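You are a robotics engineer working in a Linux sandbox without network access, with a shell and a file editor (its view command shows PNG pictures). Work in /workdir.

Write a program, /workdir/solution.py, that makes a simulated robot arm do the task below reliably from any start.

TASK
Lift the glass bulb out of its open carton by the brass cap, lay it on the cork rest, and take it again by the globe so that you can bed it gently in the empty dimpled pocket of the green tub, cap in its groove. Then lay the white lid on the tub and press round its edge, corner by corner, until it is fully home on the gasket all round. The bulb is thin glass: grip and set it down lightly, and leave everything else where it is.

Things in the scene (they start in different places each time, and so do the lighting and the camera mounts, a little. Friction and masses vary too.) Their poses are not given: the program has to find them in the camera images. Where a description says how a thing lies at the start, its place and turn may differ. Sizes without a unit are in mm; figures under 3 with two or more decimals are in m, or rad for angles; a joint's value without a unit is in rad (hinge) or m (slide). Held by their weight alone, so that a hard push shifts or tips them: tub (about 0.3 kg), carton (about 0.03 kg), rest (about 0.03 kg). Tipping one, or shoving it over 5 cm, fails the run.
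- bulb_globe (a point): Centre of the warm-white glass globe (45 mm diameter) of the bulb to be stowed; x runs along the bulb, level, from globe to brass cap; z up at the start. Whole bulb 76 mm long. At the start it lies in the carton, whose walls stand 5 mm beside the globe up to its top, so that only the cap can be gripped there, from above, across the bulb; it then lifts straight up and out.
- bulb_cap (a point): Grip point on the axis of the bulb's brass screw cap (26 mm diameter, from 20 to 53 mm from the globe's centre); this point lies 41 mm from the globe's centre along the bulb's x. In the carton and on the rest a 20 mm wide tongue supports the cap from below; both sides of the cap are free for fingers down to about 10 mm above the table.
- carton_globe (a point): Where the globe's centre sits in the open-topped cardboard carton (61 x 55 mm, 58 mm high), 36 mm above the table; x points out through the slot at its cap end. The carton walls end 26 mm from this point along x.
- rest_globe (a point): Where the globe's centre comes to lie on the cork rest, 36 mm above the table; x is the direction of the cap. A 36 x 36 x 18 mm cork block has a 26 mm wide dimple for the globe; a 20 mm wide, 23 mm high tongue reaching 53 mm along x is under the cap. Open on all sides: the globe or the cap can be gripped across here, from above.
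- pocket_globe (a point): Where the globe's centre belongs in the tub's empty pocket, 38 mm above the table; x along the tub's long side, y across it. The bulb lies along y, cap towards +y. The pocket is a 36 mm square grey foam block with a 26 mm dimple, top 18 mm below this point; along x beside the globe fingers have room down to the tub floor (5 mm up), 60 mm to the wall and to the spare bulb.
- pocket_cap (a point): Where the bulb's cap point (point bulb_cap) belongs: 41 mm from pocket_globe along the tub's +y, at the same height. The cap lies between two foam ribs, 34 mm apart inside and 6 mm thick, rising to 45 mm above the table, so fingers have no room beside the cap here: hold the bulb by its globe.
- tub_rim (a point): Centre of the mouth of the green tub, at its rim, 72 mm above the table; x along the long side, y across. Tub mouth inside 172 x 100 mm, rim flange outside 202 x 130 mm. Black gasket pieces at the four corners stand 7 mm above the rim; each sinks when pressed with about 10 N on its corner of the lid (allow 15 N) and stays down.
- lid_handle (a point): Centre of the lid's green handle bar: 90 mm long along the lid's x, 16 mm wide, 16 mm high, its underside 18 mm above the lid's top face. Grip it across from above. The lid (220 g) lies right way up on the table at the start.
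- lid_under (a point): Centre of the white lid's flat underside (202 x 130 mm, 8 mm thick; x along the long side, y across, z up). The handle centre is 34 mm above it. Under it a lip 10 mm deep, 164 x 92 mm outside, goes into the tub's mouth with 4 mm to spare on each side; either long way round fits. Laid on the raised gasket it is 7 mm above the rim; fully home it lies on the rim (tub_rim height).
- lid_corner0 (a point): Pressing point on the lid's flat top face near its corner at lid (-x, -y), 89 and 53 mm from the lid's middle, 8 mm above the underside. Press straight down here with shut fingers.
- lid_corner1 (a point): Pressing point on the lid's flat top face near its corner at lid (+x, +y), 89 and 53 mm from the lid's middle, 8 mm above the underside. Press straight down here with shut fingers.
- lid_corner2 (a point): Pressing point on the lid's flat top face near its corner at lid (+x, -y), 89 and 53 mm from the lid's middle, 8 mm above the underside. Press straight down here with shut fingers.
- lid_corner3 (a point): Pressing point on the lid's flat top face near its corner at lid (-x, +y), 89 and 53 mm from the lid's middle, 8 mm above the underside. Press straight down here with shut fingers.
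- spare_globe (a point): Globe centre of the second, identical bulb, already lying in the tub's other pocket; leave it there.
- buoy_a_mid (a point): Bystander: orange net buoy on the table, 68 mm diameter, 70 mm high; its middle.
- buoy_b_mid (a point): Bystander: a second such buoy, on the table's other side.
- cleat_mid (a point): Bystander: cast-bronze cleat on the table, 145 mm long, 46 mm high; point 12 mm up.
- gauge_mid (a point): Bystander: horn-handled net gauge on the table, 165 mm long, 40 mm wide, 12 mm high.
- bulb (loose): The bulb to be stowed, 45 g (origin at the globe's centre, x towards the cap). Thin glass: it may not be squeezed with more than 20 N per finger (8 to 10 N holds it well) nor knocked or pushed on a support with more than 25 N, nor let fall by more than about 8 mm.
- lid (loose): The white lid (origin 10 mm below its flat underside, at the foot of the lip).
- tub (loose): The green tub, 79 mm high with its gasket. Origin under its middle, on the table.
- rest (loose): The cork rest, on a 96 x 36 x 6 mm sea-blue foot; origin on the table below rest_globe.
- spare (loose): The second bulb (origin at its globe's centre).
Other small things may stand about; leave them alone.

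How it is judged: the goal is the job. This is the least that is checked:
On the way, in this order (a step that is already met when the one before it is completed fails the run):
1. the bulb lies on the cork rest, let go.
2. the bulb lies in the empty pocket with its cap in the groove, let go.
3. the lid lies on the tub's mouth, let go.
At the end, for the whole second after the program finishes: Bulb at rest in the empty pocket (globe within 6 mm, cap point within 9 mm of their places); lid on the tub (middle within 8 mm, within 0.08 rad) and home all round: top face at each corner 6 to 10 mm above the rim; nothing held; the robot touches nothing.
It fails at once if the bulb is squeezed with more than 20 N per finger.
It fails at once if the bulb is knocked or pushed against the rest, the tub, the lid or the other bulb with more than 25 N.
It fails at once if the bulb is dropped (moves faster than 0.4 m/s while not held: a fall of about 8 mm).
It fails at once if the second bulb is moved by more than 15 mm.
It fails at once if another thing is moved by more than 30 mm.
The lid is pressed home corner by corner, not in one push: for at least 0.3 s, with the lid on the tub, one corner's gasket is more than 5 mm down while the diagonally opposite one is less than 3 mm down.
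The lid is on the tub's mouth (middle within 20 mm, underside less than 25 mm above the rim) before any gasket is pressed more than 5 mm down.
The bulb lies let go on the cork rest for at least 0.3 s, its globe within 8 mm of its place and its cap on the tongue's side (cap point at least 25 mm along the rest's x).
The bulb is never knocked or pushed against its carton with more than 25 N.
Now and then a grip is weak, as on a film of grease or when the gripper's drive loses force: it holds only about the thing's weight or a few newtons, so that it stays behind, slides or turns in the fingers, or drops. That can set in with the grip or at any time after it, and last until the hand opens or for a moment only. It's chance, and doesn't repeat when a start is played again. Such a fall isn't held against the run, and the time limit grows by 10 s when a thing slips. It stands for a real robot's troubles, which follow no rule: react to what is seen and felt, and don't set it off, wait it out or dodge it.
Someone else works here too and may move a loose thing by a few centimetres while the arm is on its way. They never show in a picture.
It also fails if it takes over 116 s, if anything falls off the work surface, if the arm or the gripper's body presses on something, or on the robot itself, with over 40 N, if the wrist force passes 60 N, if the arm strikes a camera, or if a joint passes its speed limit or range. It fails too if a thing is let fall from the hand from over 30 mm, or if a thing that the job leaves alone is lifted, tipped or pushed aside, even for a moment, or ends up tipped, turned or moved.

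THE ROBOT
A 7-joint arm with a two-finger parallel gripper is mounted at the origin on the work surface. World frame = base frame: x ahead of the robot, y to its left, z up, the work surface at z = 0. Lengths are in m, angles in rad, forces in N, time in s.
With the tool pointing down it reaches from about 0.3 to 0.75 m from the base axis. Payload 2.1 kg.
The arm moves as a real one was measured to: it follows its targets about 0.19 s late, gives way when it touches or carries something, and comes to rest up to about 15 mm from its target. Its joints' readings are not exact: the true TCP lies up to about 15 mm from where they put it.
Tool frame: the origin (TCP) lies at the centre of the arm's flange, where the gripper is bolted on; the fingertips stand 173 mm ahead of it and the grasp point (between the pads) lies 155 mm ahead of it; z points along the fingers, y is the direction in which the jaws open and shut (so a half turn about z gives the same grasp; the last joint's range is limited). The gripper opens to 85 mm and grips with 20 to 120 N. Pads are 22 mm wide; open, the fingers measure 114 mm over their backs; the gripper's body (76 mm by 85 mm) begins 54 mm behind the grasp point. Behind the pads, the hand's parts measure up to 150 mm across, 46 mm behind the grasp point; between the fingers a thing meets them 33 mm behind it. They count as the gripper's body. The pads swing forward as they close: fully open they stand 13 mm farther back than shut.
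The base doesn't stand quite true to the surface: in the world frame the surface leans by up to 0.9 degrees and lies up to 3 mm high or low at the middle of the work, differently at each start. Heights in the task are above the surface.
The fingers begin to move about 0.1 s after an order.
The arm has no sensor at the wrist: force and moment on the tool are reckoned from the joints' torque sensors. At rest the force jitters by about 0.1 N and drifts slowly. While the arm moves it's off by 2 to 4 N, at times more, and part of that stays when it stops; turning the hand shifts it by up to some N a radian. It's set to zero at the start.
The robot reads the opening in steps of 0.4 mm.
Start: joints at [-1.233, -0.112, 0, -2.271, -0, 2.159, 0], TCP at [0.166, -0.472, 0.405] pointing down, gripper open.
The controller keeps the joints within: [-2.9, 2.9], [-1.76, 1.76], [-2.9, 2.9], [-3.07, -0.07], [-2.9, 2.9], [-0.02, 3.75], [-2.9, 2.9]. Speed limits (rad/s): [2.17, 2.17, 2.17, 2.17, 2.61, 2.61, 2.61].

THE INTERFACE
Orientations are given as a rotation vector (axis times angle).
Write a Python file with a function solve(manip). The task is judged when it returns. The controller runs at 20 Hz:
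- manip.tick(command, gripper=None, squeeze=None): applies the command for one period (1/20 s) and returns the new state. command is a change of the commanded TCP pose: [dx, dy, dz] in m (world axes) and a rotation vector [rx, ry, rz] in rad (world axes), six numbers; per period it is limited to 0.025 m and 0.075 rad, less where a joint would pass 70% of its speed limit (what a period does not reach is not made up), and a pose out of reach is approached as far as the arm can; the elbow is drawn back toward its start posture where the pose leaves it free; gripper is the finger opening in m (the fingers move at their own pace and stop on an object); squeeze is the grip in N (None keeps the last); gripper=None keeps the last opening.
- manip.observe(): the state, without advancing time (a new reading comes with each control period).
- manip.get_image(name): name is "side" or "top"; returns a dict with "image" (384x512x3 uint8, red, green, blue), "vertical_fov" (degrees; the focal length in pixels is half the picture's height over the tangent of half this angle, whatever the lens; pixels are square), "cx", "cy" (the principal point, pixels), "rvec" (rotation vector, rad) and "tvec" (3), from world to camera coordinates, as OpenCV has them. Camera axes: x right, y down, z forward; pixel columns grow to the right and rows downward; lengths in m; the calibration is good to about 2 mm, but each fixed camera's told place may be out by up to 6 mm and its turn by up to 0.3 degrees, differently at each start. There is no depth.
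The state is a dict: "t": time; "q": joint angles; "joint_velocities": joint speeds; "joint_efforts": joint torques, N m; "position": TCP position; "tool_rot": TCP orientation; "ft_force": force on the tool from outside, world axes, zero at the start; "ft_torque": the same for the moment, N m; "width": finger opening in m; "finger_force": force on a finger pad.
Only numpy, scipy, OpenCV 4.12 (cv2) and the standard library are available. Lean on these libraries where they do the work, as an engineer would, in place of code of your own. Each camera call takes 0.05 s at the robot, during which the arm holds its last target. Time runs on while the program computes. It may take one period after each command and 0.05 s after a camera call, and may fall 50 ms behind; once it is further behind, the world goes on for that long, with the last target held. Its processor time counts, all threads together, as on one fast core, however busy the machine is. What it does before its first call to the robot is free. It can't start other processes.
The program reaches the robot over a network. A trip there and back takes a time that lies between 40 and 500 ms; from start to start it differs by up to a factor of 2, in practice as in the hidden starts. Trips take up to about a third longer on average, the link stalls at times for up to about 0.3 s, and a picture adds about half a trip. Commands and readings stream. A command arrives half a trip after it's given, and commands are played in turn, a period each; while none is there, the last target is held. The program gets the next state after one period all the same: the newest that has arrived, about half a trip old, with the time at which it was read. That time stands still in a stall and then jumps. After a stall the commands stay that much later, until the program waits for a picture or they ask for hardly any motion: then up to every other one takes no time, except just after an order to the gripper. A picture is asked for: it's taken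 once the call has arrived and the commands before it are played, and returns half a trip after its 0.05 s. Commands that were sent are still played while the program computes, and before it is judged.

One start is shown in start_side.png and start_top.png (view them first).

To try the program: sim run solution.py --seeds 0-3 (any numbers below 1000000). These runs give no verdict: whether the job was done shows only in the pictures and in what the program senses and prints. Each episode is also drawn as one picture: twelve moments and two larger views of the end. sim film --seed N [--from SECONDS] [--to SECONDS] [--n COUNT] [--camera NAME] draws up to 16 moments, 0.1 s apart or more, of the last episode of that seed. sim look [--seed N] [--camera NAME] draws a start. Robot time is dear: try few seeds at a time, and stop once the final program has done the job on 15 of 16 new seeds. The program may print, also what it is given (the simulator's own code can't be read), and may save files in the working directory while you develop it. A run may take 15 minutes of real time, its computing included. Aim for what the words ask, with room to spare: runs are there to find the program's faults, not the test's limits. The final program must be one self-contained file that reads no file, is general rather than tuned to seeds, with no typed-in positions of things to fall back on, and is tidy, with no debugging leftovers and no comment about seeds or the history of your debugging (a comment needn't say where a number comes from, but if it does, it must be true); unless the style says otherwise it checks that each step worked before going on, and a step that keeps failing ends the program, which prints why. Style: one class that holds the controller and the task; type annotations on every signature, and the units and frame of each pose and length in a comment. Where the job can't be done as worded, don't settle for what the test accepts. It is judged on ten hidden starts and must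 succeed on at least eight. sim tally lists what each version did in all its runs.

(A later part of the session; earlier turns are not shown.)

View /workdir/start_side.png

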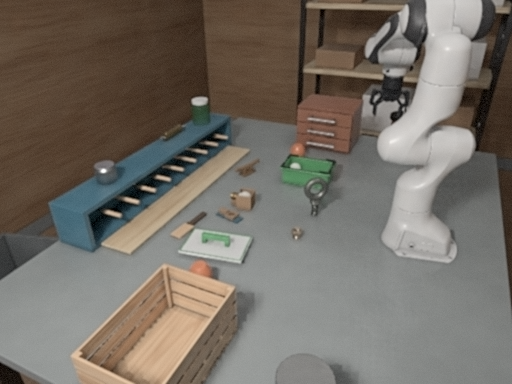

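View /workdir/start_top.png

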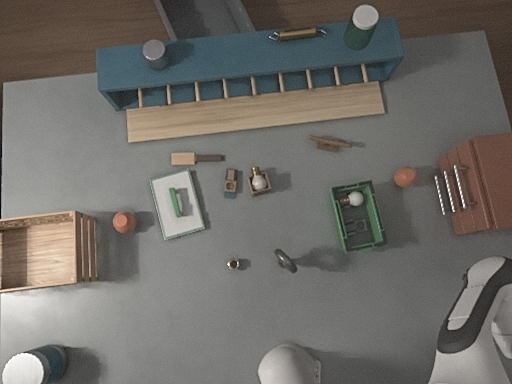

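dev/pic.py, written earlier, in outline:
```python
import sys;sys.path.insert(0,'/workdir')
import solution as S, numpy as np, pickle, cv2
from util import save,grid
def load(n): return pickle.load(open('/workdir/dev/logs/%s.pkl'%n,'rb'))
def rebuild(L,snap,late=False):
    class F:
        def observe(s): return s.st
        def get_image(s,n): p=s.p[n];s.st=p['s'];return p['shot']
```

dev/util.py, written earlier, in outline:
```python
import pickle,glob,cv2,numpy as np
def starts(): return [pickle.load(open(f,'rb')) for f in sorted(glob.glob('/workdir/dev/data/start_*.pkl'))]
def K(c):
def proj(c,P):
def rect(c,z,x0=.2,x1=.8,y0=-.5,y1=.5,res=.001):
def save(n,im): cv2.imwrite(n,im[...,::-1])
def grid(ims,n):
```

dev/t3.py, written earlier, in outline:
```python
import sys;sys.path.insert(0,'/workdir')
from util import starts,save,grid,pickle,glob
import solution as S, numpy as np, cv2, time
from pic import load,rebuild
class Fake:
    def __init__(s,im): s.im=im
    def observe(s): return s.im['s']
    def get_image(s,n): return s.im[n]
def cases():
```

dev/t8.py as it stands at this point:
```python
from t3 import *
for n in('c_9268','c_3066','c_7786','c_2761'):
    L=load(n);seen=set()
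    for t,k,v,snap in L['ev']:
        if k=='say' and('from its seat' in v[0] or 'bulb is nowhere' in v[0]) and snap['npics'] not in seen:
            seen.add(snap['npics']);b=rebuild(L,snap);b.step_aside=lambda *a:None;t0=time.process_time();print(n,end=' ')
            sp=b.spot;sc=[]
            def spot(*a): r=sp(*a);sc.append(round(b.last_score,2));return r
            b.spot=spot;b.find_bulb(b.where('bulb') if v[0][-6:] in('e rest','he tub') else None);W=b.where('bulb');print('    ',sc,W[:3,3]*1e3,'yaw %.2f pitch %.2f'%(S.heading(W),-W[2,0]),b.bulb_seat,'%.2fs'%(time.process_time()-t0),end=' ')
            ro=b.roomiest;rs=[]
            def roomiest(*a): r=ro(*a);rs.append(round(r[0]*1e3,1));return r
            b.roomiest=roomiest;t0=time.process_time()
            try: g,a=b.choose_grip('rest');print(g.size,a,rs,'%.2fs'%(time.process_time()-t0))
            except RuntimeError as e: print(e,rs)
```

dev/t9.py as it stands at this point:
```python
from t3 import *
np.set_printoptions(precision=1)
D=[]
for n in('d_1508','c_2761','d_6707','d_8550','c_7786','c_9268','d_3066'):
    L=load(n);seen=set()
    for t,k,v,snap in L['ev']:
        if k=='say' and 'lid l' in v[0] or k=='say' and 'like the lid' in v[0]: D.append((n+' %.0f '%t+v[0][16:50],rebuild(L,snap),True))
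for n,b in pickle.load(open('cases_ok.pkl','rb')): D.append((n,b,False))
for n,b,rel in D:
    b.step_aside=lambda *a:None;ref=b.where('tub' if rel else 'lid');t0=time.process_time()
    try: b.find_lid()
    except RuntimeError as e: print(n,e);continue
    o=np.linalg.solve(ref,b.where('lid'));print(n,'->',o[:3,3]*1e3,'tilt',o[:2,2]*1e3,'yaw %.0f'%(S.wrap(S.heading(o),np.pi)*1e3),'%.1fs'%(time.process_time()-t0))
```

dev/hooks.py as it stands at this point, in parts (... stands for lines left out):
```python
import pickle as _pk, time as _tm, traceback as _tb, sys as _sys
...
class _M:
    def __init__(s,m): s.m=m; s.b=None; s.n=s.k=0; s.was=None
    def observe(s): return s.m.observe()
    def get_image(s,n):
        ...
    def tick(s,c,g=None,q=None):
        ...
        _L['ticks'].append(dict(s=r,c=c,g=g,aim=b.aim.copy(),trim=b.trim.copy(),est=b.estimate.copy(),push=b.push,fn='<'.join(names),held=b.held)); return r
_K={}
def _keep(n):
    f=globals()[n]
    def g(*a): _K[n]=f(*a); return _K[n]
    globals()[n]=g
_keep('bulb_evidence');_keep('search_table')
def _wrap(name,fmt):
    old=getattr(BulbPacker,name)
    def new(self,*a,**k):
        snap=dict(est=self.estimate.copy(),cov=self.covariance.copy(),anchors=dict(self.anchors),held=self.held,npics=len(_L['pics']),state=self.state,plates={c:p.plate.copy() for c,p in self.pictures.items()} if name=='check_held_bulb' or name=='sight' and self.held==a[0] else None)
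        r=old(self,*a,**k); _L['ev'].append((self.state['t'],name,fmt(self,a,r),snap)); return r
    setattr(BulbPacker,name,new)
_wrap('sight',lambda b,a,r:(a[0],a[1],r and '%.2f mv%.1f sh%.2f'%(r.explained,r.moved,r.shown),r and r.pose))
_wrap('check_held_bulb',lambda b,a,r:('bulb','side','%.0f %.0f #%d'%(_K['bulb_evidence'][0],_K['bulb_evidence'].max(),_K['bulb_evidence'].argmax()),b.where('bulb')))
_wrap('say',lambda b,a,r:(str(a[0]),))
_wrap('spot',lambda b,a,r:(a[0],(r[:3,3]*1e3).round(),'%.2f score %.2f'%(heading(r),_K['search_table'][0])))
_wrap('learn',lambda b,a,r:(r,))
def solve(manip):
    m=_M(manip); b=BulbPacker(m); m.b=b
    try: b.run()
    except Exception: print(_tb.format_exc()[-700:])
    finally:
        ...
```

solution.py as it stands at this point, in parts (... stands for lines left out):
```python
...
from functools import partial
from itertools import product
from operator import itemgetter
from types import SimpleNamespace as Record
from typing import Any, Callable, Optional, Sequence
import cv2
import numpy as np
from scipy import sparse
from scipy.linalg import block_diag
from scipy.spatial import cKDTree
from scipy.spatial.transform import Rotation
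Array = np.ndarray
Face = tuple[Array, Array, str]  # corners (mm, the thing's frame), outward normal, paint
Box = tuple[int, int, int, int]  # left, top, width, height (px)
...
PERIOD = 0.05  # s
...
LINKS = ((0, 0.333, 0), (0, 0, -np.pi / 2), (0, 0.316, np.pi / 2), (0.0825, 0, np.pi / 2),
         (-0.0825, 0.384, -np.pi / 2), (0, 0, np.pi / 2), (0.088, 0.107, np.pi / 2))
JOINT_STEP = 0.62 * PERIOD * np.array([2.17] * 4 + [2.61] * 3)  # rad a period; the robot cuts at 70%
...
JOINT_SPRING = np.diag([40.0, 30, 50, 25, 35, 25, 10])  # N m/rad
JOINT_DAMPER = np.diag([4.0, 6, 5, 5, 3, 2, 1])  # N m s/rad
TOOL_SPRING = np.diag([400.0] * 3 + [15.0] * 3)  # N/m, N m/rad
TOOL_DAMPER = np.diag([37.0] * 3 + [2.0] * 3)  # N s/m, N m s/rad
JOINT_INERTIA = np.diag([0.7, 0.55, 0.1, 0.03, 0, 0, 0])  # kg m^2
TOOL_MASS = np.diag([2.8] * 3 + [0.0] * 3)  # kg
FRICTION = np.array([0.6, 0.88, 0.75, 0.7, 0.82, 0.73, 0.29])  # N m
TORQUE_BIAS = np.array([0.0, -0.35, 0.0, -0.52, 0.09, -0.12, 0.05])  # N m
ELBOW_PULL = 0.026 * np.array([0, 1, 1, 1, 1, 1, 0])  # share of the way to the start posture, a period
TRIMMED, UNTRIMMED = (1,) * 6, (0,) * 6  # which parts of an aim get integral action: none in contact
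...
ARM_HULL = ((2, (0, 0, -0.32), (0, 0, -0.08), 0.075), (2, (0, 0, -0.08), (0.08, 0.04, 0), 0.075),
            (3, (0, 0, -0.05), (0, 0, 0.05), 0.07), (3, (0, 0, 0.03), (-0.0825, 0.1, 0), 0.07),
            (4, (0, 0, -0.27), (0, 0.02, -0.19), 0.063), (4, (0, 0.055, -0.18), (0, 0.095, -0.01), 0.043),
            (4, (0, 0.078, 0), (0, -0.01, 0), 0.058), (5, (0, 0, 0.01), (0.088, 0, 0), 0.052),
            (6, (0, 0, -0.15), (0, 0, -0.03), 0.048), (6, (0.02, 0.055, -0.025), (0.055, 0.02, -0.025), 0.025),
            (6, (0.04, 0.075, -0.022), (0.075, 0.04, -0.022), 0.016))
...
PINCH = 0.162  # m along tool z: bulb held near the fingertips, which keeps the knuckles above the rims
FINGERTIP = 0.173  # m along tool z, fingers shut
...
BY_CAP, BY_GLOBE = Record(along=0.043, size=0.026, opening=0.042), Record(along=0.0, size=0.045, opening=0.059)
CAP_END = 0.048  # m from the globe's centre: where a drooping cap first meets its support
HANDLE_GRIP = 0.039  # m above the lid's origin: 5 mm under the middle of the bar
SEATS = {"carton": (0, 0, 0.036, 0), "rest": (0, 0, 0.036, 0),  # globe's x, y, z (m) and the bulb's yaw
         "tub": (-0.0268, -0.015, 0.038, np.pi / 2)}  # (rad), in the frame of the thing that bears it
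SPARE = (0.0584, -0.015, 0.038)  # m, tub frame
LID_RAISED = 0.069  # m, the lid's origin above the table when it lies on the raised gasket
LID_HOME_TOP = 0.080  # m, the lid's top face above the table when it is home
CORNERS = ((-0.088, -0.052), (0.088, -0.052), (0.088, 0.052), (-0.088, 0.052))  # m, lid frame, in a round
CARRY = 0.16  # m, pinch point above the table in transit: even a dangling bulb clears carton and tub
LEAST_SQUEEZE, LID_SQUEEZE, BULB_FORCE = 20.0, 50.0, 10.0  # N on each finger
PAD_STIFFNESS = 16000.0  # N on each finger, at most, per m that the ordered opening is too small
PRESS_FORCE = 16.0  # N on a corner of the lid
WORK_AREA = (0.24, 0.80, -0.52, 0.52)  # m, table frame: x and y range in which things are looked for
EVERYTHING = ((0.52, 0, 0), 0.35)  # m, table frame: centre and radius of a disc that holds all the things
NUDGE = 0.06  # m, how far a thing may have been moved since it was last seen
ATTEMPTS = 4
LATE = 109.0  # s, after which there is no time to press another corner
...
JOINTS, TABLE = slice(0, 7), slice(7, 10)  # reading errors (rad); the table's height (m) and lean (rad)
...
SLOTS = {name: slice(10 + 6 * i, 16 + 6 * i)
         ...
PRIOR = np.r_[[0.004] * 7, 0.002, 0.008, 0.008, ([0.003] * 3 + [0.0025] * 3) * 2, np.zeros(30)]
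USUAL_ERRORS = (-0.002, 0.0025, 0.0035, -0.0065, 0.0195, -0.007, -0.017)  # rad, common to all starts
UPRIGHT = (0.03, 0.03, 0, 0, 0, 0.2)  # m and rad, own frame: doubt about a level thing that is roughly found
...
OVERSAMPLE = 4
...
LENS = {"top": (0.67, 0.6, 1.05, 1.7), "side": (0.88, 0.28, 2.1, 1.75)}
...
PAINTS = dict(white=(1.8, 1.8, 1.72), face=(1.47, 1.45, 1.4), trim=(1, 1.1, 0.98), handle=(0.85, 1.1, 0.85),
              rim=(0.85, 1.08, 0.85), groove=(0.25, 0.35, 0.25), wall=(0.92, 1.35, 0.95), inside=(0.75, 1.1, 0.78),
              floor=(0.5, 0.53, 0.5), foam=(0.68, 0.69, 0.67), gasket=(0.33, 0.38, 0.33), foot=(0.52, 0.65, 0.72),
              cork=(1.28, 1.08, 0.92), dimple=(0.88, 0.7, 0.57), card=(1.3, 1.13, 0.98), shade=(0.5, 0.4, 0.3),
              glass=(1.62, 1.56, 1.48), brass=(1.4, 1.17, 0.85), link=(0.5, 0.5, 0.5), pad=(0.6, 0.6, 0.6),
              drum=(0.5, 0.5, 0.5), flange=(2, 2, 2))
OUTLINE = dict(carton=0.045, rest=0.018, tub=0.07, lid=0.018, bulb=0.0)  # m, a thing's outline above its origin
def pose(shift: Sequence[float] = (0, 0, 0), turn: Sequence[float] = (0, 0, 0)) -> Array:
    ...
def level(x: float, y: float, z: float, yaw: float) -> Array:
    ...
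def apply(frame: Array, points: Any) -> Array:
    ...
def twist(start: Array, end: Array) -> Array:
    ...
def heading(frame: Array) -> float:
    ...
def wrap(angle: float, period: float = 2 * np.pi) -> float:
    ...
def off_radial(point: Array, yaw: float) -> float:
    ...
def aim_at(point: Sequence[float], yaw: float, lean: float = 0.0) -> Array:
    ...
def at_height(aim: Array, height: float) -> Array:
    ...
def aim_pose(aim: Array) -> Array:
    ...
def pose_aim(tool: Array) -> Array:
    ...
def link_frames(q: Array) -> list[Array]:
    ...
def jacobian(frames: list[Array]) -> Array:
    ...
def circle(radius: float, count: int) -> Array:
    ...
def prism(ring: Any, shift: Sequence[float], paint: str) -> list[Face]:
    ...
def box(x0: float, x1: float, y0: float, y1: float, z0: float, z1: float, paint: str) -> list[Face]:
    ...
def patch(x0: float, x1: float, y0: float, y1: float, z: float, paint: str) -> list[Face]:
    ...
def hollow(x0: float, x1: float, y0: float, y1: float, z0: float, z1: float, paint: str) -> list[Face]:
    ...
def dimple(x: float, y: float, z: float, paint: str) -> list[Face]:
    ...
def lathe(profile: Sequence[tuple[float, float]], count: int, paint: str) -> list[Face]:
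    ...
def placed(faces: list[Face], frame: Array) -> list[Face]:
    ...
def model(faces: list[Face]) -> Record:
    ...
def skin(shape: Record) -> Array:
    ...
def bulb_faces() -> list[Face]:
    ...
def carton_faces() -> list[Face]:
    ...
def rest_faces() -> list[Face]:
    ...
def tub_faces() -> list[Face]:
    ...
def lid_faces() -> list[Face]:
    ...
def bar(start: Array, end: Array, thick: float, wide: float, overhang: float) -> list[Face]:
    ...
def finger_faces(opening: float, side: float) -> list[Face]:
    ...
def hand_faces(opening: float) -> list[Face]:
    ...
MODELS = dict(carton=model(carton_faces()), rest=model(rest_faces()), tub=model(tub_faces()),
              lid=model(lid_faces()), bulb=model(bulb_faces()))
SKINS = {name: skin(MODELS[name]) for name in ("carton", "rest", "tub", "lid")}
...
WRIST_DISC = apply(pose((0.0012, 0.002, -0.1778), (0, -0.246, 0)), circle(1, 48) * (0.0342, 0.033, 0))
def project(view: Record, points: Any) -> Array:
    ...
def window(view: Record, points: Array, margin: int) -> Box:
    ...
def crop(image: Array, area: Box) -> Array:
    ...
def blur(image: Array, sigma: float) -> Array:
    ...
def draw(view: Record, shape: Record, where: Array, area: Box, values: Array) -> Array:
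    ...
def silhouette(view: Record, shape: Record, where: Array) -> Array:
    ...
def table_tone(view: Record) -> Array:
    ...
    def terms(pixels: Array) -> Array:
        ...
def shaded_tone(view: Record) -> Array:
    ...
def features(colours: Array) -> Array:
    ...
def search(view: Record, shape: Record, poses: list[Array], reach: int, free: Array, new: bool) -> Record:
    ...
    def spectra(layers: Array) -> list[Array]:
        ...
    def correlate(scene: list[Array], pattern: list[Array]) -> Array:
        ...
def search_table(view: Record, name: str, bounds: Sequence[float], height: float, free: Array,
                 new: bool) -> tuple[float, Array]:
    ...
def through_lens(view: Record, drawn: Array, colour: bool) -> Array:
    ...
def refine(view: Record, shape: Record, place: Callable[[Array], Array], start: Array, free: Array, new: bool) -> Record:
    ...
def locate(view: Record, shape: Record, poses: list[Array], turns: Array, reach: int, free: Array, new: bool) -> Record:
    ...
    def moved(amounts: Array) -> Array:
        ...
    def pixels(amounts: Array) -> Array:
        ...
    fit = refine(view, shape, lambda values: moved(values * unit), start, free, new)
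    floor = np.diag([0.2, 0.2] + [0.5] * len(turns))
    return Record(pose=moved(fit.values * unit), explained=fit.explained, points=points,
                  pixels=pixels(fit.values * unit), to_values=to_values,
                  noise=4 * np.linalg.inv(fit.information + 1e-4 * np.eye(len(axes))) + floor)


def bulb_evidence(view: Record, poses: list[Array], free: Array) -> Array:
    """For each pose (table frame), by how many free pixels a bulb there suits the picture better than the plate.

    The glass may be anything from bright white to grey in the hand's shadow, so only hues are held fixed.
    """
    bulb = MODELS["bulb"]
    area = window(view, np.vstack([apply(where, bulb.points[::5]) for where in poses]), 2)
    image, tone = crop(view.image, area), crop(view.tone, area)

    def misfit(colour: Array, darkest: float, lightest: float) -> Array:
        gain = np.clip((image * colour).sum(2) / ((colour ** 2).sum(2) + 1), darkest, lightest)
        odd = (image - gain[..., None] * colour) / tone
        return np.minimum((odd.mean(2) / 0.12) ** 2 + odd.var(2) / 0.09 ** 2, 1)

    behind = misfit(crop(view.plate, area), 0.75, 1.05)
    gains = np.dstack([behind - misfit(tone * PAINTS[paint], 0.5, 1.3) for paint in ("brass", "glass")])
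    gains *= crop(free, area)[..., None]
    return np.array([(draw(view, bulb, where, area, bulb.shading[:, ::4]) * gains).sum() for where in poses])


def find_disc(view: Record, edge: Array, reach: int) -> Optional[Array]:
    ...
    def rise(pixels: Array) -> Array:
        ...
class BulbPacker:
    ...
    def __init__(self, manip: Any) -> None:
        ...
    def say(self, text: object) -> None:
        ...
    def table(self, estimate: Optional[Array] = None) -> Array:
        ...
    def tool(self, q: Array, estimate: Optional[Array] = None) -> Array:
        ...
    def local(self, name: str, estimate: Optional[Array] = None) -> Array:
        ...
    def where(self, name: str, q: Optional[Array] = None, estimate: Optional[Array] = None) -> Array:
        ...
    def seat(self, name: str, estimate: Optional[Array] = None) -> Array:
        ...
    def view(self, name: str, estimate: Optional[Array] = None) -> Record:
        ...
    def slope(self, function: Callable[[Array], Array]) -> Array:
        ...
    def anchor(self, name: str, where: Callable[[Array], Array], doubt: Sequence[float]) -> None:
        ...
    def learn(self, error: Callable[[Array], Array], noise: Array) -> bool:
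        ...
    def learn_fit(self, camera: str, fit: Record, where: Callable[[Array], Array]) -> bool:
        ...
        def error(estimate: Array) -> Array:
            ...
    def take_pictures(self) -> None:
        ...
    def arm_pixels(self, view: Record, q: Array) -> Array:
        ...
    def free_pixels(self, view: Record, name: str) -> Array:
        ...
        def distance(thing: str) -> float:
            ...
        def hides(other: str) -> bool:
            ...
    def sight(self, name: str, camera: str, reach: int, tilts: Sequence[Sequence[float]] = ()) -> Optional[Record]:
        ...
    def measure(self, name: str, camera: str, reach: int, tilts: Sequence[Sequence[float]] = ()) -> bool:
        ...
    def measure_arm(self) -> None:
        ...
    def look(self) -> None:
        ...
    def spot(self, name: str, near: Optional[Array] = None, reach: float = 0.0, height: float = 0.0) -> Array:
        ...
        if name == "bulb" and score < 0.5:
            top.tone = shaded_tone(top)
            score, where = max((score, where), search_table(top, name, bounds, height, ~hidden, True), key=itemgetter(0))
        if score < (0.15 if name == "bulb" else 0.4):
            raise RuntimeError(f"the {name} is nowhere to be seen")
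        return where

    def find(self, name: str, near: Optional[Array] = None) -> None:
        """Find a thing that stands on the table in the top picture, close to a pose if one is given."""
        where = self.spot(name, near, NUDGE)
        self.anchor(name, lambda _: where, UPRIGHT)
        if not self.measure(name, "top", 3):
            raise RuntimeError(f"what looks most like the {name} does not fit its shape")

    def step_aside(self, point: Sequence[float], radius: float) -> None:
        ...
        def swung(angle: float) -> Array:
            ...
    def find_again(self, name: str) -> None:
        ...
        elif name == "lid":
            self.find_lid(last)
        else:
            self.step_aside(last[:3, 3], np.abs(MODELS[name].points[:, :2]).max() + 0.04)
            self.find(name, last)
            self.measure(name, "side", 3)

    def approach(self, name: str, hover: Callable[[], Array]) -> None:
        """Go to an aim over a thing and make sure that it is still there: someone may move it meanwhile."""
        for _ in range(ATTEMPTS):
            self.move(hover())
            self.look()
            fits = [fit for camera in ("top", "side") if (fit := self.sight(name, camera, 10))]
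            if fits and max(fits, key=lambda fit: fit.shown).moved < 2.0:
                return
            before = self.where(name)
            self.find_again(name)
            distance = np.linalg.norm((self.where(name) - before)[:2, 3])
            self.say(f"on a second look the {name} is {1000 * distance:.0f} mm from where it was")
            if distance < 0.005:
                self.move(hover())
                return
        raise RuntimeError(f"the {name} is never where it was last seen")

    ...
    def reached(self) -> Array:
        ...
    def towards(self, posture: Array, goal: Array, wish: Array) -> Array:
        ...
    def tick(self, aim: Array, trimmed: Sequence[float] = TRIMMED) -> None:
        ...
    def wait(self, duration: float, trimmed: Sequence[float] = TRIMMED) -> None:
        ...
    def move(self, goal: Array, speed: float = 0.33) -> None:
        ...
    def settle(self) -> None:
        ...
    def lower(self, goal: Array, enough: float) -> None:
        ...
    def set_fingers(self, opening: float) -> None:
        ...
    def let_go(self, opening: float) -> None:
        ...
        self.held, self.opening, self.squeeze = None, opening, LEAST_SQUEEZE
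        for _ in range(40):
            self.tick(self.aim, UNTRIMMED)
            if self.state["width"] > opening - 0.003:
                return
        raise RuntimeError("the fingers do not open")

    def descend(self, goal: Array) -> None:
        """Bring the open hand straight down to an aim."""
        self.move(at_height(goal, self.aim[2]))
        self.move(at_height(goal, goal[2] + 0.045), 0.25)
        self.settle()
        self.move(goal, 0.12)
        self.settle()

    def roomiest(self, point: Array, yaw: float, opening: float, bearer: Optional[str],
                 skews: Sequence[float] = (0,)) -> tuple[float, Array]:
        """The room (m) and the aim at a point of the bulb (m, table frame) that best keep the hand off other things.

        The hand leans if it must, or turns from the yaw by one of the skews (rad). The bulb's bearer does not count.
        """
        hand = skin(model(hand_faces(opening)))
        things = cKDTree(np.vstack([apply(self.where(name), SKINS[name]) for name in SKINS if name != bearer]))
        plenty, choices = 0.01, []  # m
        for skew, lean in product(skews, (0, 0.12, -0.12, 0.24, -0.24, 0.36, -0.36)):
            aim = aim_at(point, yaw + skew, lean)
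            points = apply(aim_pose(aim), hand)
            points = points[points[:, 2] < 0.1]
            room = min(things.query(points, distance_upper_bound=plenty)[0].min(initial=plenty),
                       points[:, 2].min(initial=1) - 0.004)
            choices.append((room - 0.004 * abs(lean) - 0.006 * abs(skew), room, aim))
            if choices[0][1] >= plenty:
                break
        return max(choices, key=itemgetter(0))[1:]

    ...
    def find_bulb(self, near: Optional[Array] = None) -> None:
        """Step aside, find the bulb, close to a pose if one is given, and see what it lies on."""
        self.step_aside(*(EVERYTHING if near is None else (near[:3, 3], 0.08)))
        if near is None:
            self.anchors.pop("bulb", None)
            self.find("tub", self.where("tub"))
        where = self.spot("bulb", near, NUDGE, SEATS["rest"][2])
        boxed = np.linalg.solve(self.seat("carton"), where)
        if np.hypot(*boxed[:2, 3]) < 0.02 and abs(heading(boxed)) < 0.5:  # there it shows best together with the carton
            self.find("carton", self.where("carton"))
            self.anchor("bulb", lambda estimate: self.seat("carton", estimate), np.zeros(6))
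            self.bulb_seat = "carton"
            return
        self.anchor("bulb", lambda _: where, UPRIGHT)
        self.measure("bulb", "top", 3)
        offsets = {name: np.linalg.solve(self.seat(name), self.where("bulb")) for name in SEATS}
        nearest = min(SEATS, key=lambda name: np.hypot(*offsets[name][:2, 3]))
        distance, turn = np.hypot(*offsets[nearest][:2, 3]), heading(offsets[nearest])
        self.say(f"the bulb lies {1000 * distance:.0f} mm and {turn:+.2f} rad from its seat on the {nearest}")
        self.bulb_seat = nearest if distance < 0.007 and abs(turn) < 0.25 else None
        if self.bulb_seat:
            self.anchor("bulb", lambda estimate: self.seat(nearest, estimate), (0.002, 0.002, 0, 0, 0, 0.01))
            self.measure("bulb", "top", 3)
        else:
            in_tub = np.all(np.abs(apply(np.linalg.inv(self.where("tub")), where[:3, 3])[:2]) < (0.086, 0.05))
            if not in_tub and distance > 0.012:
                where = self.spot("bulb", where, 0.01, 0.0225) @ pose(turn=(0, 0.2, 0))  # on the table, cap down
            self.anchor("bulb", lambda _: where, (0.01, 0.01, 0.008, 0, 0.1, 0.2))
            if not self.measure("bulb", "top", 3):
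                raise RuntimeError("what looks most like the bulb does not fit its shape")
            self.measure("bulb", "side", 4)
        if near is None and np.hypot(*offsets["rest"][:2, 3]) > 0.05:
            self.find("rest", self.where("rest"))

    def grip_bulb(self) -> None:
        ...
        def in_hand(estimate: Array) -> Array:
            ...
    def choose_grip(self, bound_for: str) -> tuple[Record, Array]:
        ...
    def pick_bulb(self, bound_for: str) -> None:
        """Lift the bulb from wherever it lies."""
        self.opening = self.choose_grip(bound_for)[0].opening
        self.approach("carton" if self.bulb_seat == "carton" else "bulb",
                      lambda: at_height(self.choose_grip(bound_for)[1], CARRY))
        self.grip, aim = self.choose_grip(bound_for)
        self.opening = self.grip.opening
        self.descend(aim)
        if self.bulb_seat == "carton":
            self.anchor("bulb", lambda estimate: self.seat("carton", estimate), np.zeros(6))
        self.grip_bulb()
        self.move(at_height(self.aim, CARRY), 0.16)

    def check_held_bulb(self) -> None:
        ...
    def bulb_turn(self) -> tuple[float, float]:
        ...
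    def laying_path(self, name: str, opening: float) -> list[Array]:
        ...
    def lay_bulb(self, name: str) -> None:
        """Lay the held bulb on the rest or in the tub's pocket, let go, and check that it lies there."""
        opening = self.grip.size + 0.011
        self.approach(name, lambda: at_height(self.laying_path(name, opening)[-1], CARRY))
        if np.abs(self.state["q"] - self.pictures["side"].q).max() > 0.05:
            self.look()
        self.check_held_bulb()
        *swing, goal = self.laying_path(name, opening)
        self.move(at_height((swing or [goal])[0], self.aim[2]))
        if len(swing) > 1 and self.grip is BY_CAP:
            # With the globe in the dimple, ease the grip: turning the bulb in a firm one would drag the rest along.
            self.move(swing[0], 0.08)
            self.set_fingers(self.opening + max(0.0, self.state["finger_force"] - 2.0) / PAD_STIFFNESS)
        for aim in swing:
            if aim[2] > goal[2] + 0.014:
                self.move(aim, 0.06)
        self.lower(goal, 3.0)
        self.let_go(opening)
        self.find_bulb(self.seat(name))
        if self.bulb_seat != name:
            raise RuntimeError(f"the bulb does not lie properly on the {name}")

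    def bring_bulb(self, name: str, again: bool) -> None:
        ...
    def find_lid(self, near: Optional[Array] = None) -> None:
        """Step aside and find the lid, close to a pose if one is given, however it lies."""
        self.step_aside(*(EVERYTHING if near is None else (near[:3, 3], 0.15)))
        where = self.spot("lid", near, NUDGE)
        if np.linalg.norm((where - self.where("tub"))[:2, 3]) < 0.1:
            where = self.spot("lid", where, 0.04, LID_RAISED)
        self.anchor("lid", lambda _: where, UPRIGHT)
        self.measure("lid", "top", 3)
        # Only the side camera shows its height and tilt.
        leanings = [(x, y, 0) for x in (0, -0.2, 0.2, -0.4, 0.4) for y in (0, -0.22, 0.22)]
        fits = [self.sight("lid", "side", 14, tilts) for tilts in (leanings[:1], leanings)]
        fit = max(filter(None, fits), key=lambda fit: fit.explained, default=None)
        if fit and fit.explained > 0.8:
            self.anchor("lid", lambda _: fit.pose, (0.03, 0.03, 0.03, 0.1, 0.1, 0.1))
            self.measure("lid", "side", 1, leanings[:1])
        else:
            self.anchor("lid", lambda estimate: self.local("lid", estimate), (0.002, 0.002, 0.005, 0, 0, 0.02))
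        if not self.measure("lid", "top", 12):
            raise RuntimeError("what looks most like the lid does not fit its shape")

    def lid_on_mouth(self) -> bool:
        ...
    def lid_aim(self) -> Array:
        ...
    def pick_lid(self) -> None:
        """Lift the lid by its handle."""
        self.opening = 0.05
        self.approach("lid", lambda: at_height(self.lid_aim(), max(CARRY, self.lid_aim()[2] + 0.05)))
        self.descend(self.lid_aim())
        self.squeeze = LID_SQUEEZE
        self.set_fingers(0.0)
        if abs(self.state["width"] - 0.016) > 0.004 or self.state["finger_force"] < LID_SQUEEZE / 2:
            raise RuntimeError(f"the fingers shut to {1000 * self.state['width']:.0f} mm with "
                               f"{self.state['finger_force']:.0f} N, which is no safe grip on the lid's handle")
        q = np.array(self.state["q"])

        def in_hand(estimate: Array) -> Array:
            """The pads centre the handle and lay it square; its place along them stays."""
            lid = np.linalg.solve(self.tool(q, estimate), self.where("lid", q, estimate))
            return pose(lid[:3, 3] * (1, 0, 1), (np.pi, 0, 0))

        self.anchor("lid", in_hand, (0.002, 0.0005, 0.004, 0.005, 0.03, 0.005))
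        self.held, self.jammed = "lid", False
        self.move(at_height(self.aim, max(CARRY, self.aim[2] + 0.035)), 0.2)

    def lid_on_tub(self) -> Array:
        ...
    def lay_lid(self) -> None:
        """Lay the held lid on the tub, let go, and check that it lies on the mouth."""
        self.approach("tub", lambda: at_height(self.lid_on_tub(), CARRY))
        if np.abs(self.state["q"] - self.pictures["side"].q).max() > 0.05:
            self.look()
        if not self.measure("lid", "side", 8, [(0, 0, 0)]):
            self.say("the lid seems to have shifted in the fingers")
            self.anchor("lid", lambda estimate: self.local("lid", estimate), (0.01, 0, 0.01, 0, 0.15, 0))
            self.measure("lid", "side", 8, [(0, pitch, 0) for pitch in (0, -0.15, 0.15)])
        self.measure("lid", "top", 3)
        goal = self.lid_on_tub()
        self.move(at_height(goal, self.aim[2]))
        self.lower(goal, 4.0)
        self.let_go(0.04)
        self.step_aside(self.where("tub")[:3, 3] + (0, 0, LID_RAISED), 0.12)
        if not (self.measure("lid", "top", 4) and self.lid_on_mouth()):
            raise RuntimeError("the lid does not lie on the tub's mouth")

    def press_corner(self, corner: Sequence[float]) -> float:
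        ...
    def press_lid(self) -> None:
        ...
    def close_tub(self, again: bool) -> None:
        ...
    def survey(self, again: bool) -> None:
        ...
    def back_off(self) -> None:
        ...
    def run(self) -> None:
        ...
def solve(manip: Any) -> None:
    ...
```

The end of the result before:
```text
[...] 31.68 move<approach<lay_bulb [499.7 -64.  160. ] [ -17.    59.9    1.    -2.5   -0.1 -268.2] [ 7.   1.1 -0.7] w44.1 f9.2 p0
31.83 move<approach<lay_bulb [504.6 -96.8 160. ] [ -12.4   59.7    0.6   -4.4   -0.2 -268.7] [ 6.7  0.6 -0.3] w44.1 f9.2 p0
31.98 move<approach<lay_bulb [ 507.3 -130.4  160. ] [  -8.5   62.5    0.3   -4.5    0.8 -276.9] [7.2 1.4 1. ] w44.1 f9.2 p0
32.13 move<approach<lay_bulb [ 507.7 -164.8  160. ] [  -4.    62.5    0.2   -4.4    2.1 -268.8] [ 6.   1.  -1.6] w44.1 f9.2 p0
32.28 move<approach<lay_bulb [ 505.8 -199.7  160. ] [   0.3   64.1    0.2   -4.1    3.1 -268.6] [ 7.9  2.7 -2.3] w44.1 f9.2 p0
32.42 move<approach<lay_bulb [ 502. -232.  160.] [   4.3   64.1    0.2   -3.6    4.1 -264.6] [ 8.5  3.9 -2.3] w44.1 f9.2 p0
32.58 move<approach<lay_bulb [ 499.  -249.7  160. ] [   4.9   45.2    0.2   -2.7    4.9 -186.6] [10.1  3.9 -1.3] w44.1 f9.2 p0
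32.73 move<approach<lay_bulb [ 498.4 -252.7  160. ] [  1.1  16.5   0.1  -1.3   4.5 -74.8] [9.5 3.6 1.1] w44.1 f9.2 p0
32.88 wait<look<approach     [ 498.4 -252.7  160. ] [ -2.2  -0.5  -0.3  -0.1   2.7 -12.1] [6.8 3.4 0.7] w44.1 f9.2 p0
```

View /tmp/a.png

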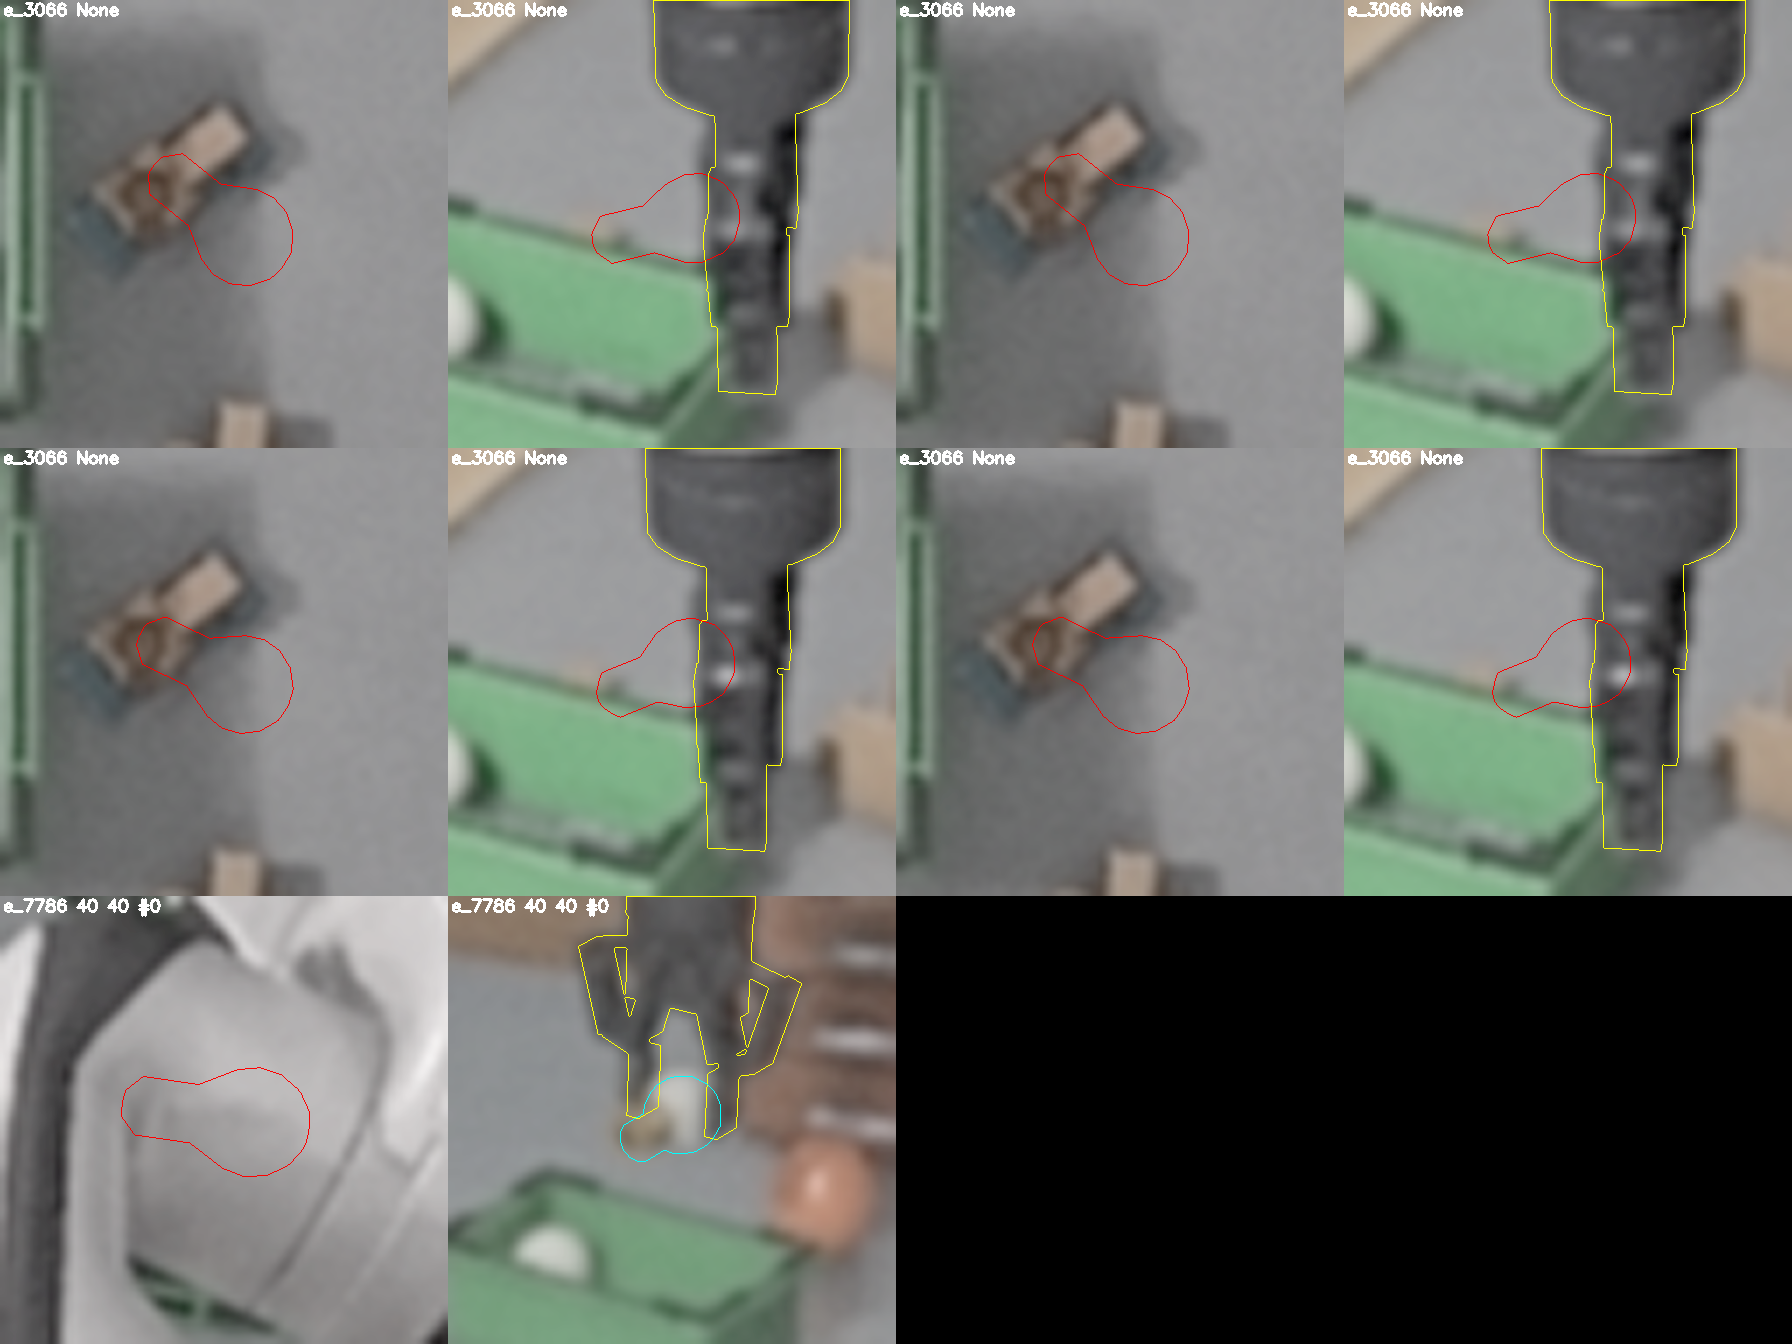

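```bash
cd /workdir/dev; export OMP_NUM_THREADS=1; python - <<'EOF'
import pic,cv2,numpy as np
import solution as S
from util import save,grid
np.set_printoptions(precision=0,suppress=True,linewidth=200)
L=pic.load('e_3066');P=L['pics'];save('/tmp/b.png',cv2.resize(np.hstack([P[-2]['shot']['image'][60:330,80:430],P[-1]['shot']['image'][60:330,60:410]]),None,fx=2.5,fy=2.5,interpolation=cv2.INTER_CUBIC))
for n,t in(('b_2761',3.2),('c_2761',3.5),('b_3066',3.0),('c_3066',3.2),('d_3066',3.0),('e_3066',3.4),('d_1508',8.9),('e_202',14.6)):
    L=pic.load(n);snap=[e[3] for e in L['ev'] if e[1]=='sight' and e[2][0]=='rest'][1];R=snap['anchors']['rest'][:3,3];T=L['ticks'];ts=np.array([k['s']['t'] for k in T])
    G=np.array([S.apply(S.link_frames(k['s']['q'])[-1],(0,0,.155)) for k in T]);o=n+' t%.1f'%t
    for dt in(-.5,-.25,0,.25):
        g=np.array([np.interp(t+dt,ts,G[:,i]) for i in range(3)])-R;o+=' | xy %.0f z %.0f d %.0f'%(np.hypot(*g[:2])*1e3,g[2]*1e3,np.linalg.norm(g)*1e3)
    print(o,' min before %.0f'%(np.linalg.norm(G[ts<t-.5]-R,axis=1).min()*1e3))
EOF
```

View /tmp/b.png

```text
b_2761 t3.2 | xy 304 z 188 d 357 | xy 229 z 173 d 287 | xy 153 z 158 d 220 | xy 109 z 150 d 185  min before 360
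c_2761 t3.5 | xy 280 z 184 d 335 | xy 205 z 169 d 266 | xy 133 z 155 d 204 | xy 106 z 150 d 183  min before 342
b_3066 t3.0 | xy 412 z 199 d 457 | xy 336 z 186 d 384 | xy 257 z 173 d 310 | xy 178 z 160 d 240  min before 460
c_3066 t3.2 | xy 401 z 198 d 447 | xy 325 z 185 d 374 | xy 246 z 172 d 300 | xy 168 z 159 d 231  min before 461
d_3066 t3.0 | xy 406 z 198 d 452 | xy 330 z 185 d 378 | xy 251 z 172 d 305 | xy 173 z 159 d 235  min before 461
e_3066 t3.4 | xy 398 z 208 d 449 | xy 322 z 198 d 378 | xy 244 z 187 d 307 | xy 165 z 177 d 242  min before 452
d_1508 t8.9 | xy 198 z 94 d 219 | xy 198 z 94 d 219 | xy 197 z 82 d 213 | xy 196 z 53 d 203  min before 214
e_202 t14.6 | xy 229 z 176 d 288 | xy 171 z 176 d 246 | xy 100 z 175 d 202 | xy 41 z 174 d 179  min before 244
```

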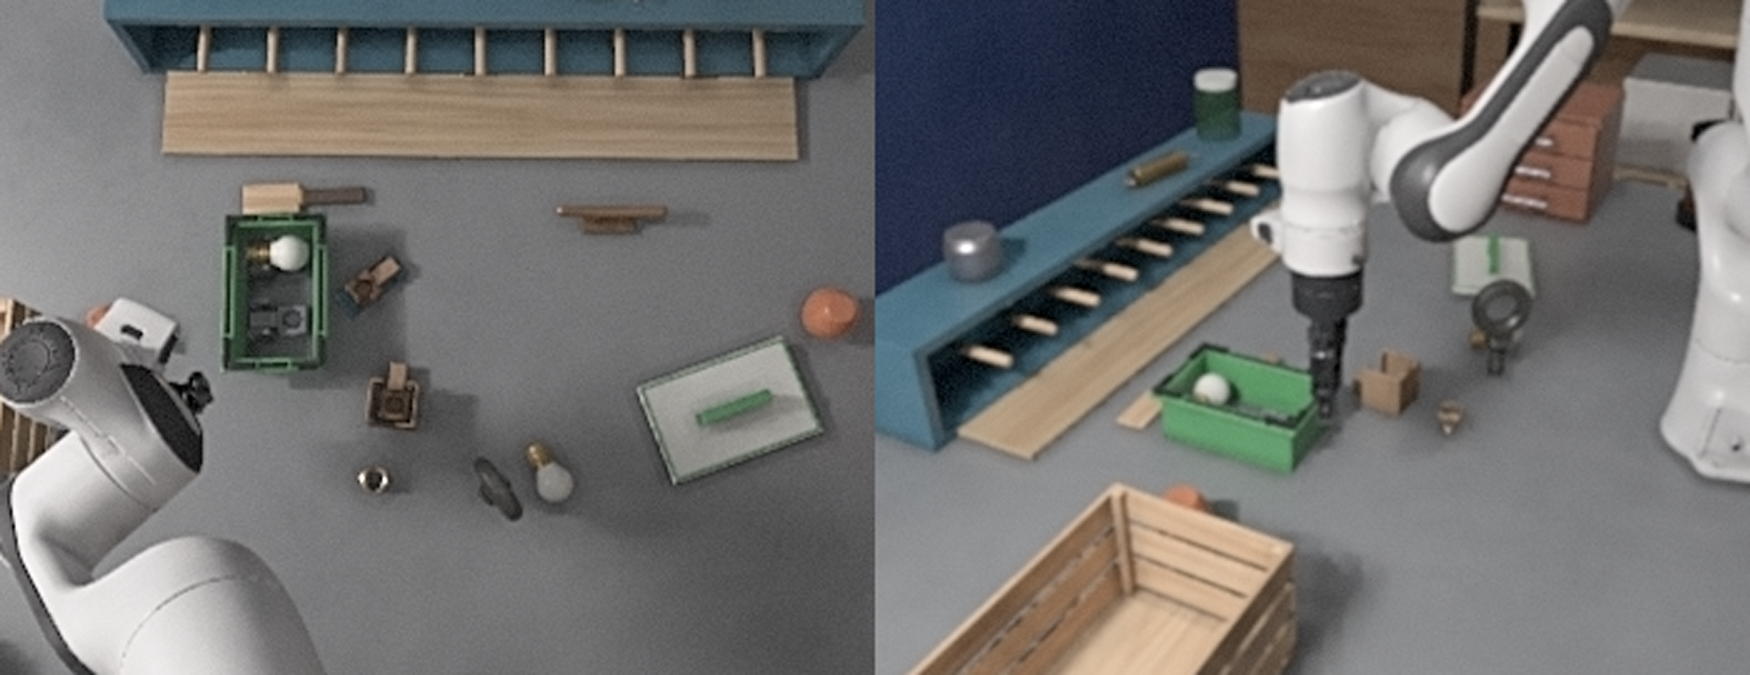

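```bash
cd /workdir && python - <<'EOF'
s=open('solution.py').read()
def rep(a,b,n=1):
    global s
    assert s.count(a)>=1,a
    s=s.replace(a,b,n)
def between(a,b,new):
    global s
    i=s.index(a);j=s.index(b,i) if b else len(s);s=s[:i]+new+s[j:]
between("    def spot(","    def find(self",'''    def spot(self, name: str, near: Optional[Array] = None, reach: float = NUDGE, height: float = 0.0) -> Array:
        """A thing's rough pose in the table frame, from the top picture, if its origin is at this height (m).

        It is looked for within reach (m) of a pose, if one is given, or else all over the work area.
        """
        top, bounds = self.view("top"), WORK_AREA
        free = ~self.arm_pixels(top, top.q)
        if self.held:
            free &= ~silhouette(top, MODELS[self.held], self.where(self.held))
        if near is not None:
            reach += np.linalg.norm(MODELS[name].points[:, :2], axis=1).max() + 0.02
            bounds = (near[:2, 3:] + (-reach, reach)).ravel()
        if name == "bulb":  # much looks like a bulb, so it has to be new to its place, or else in its carton
            free &= ~silhouette(top, MODELS["bulb"], self.where("tub") @ level(*SPARE, np.pi / 2))
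            top.plate = np.where(silhouette(top, MODELS["bulb"], self.seat("carton"))[..., None], top.tone, top.first)
            score, where = search_bulb(top, bounds, height, free)
        else:
            score, where = search_table(top, name, bounds, height, free, False)
        if score < (0.1 if name == "bulb" else 0.4):
            raise RuntimeError(f"the {name} is nowhere to be seen")
        return where

''')
rep("def bulb_evidence(",'''def search_bulb(view: Record, bounds: Sequence[float], height: float, free: Array) -> tuple[float, Array]:
    """Like search_table for the bulb, but allowing for shadow and weighing the finds by how well they fit."""
    finds = []
    for tone in (view.tone, shaded_tone(view)):
        lit, untried = Record(**{**vars(view), "tone": tone}), free
        for _ in range(2):
            score, where = search_table(lit, "bulb", bounds, height, untried, True)
            explained = locate(lit, MODELS["bulb"], [where], np.eye(3)[2:], 1, free, False).explained
            finds.append((score * max(0.0, explained) ** 3, where))
            if finds[-1][0] > 0.45:
                return finds[-1]
            untried = untried & ~silhouette(view, MODELS["bulb"], where)
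    return max(finds, key=itemgetter(0))


def bulb_evidence(''')
rep("self.spot(name, near, NUDGE)","self.spot(name, near)")
rep('self.spot("lid", near, NUDGE)','self.spot("lid", near)')
rep('self.spot("bulb", near, NUDGE, SEATS["rest"][2])','self.spot("bulb", near, height=SEATS["rest"][2])')
between("    def approach(","            fits = [fit for camera",'''    def approach(self, name: str, hover: Callable[[], Array]) -> None:
        """Go to an aim close over a thing and make sure that it is still there: someone may move it meanwhile."""
        unmoved = False
        for _ in range(ATTEMPTS):
            goal = hover()
            self.move(at_height(goal, max(goal[2], self.aim[2])))
            self.move(goal, 0.25)
            self.look()
''')
rep("            if fits and max(fits, key=lambda fit: fit.shown).moved < 2.0:\n","            if unmoved or fits and max(fits, key=lambda fit: fit.shown).moved < 2.0:\n")
rep('''            if distance < 0.005:
                self.move(hover())
                return
''','''            unmoved = distance < 0.005  # it was only hard to see from the side
''')
s=s.replace('''        if np.abs(self.state["q"] - self.pictures["side"].q).max() > 0.05:
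            self.look()
''','')
between("    def descend(","    def roomiest(",'''    def descend(self, goal: Array) -> None:
        """Bring the open hand straight down to an aim."""
        self.move(at_height(goal, self.aim[2]))
        self.settle()
        self.move(goal, 0.12)
        self.settle()

''')
rep('''        self.approach("carton" if self.bulb_seat == "carton" else "bulb",
                      lambda: at_height(self.choose_grip(bound_for)[1], CARRY))
''','''        self.approach("carton" if self.bulb_seat == "carton" else "bulb",
                      lambda: at_height(self.choose_grip(bound_for)[1], HOVER["bulb"]))
''')
rep('''        if self.bulb_seat == "carton":
            self.anchor("bulb", lambda estimate: self.seat("carton", estimate), np.zeros(6))
        self.grip_bulb()
        self.move(at_height(self.aim, CARRY), 0.16)
''','''        boxed = self.bulb_seat == "carton"
        if boxed:
            self.anchor("bulb", lambda estimate: self.seat("carton", estimate), np.zeros(6))
        self.grip_bulb()
        self.move(at_height(self.aim, OVER_CARTON if boxed else CARRY), 0.16)
''')
rep("at_height(self.laying_path(name, opening)[-1], CARRY))","at_height(self.laying_path(name, opening)[-1], HOVER[name]))")
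rep("at_height(self.lid_aim(), max(CARRY, self.lid_aim()[2] + 0.05))","self.lid_aim() + (0, 0, 0.055, 0, 0, 0)")
rep("at_height(self.lid_on_tub(), CARRY))",'at_height(self.lid_on_tub(), HOVER["lid"]))')
between("CARRY = 0.16","LEAST_SQUEEZE,",'''# Heights of the pinch point above the table (m). In transit even a dangling bulb clears the tub, or the carton.
CARRY, OVER_CARTON = 0.16, 0.135
HOVER = dict(bulb=0.1, rest=0.11, tub=0.135, lid=0.145)  # last look before gripping the bulb or laying something down
''')
open('solution.py','w').write(s)
EOF
sed -i "s/_keep('search_table')/_keep('search_table');_keep('search_bulb')/; s/_K\['search_table'\]\[0\]/_K['search_bulb' if a[0]=='bulb' else 'search_table'][0]/" dev/hooks.py
cd dev; cat > t8.py <<'EOF'
from t3 import *
sb=S.search_bulb;sc=[]
def search_bulb(*a): r=sb(*a);sc.append(round(float(r[0]),2));return r
S.search_bulb=search_bulb
D=[]
for n in sys.argv[1:]:
    L=load(n);seen=set()
    for t,k,v,snap in L['ev']:
        if k=='say' and('from its seat' in v[0] or 'bulb is nowhere' in v[0]) and snap['npics'] not in seen:
            seen.add(snap['npics']);b=rebuild(L,snap);D.append((n,b,b.where('bulb') if v[0][-6:] in('e rest','he tub') and n!='e_3066' else None))
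D+=[(n,b,None) for n,b in pickle.load(open('cases_ok.pkl','rb'))]
for n,b,near in D:
    b.step_aside=lambda *a:None;t0=time.process_time();sc.clear();b.say=lambda *a:None
    try: b.find_bulb(near)
    except RuntimeError as e: print(n,e,sc);continue
    W=b.where('bulb');print(n,sc,W[:3,3]*1e3,'yaw %.2f'%S.heading(W),b.bulb_seat,'%.2fs'%(time.process_time()-t0))
EOF
OMP_NUM_THREADS=1 python t8.py c_9268 c_3066 c_7786 d_8550 e_3066 e_202 e_8713
```

```text
c_9268 [0.57, 0.63] [517.29 -72.16  22.67] yaw -0.01 None 1.01s
c_9268 [0.53] [376.73 -81.    39.1 ] yaw 0.33 None 0.20s
c_9268 [0.55] [376.88 -81.31  39.15] yaw 0.34 None 0.26s
c_9268 [0.53] [377.75 -83.41  36.  ] yaw 0.03 rest 0.19s
c_9268 [0.6] [512.38 274.13  38.  ] yaw 1.76 tub 0.16s
c_3066 [0.91] [527.36 117.31  36.  ] yaw -0.25 rest 0.16s
c_3066 [0.34, 0.35] [465.21 174.55  22.81] yaw -2.29 None 1.27s
c_3066 [0.35, 0.39] [465.01 174.53  22.77] yaw -2.28 None 1.13s
c_3066 [0.36, 0.39] [464.73 174.69  22.75] yaw -2.26 None 1.17s
c_7786 [0.38, 0.38] [733.96  51.25  22.63] yaw -0.39 None 1.17s
c_7786 [0.45] [470.04  32.88  36.  ] yaw 0.03 rest 0.34s
c_7786 [0.84] [ 499.79 -252.2    38.  ] yaw 1.39 tub 0.20s
d_8550 [0.54] [476.5  21.7  36. ] yaw 0.12 rest 0.20s
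d_8550 [0.6] [ 484.82 -264.71   38.  ] yaw 1.52 tub 0.16s
e_3066 [0.16, 0.31] [ 350.1  -141.25   14.3 ] yaw 0.95 None 1.19s
e_3066 [0.34, 0.35] [ 316.83 -100.83   23.01] yaw 0.53 None 1.14s
e_3066 [0.34, 0.35] [ 319.35 -101.02   18.43] yaw 0.51 None 1.12s
e_202 [0.86] [628.79 132.64  36.  ] yaw 0.27 rest 0.17s
e_202 [0.77] [ 432.73 -230.     38.  ] yaw 1.69 tub 0.18s
e_8713 [0.76] [635.91  22.72  36.  ] yaw -0.14 rest 0.18s
e_8713 [0.7] [395.68 198.41  38.  ] yaw 1.45 tub 0.17s
0 [0.43] [595.27 -64.49  36.  ] yaw -0.69 carton 0.80s
1 [0.26] [510.69   0.48  36.  ] yaw 0.25 carton 0.72s
2 [0.35] [638.59  56.65  36.  ] yaw 0.31 carton 0.71s
3 [0.33] [415.76 103.11  36.  ] yaw -0.09 carton 0.69s
4 [0.3] [615.14 -21.35  36.  ] yaw 0.27 carton 0.99s
5 [0.36] [583.89   1.14  36.  ] yaw 0.22 carton 0.88s
6 [0.24] [603.28  23.56  36.  ] yaw -0.26 carton 0.93s
7 [0.4] [463.65 -86.96  36.  ] yaw -0.37 carton 0.87s
8 [0.19] [440.1   13.58  36.  ] yaw 0.24 carton 0.87s
9 [0.35] [615.71  -7.89  36.  ] yaw -0.09 carton 1.00s
10 [0.49] [603.86  33.76  36.  ] yaw -0.05 carton 0.67s
11 [0.24] [606.4   25.78  36.  ] yaw 0.10 carton 1.22s
12 [0.32] [450.23  28.33  36.  ] yaw -0.14 carton 0.93s
13 [0.31] [470.55  63.92  36.  ] yaw -0.20 carton 1.14s
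14 [0.33] [471.08  -1.77  36.  ] yaw -0.17 carton 1.31s
15 [0.41] [523.34 -66.15  36.  ] yaw -0.28 carton 0.88s
```

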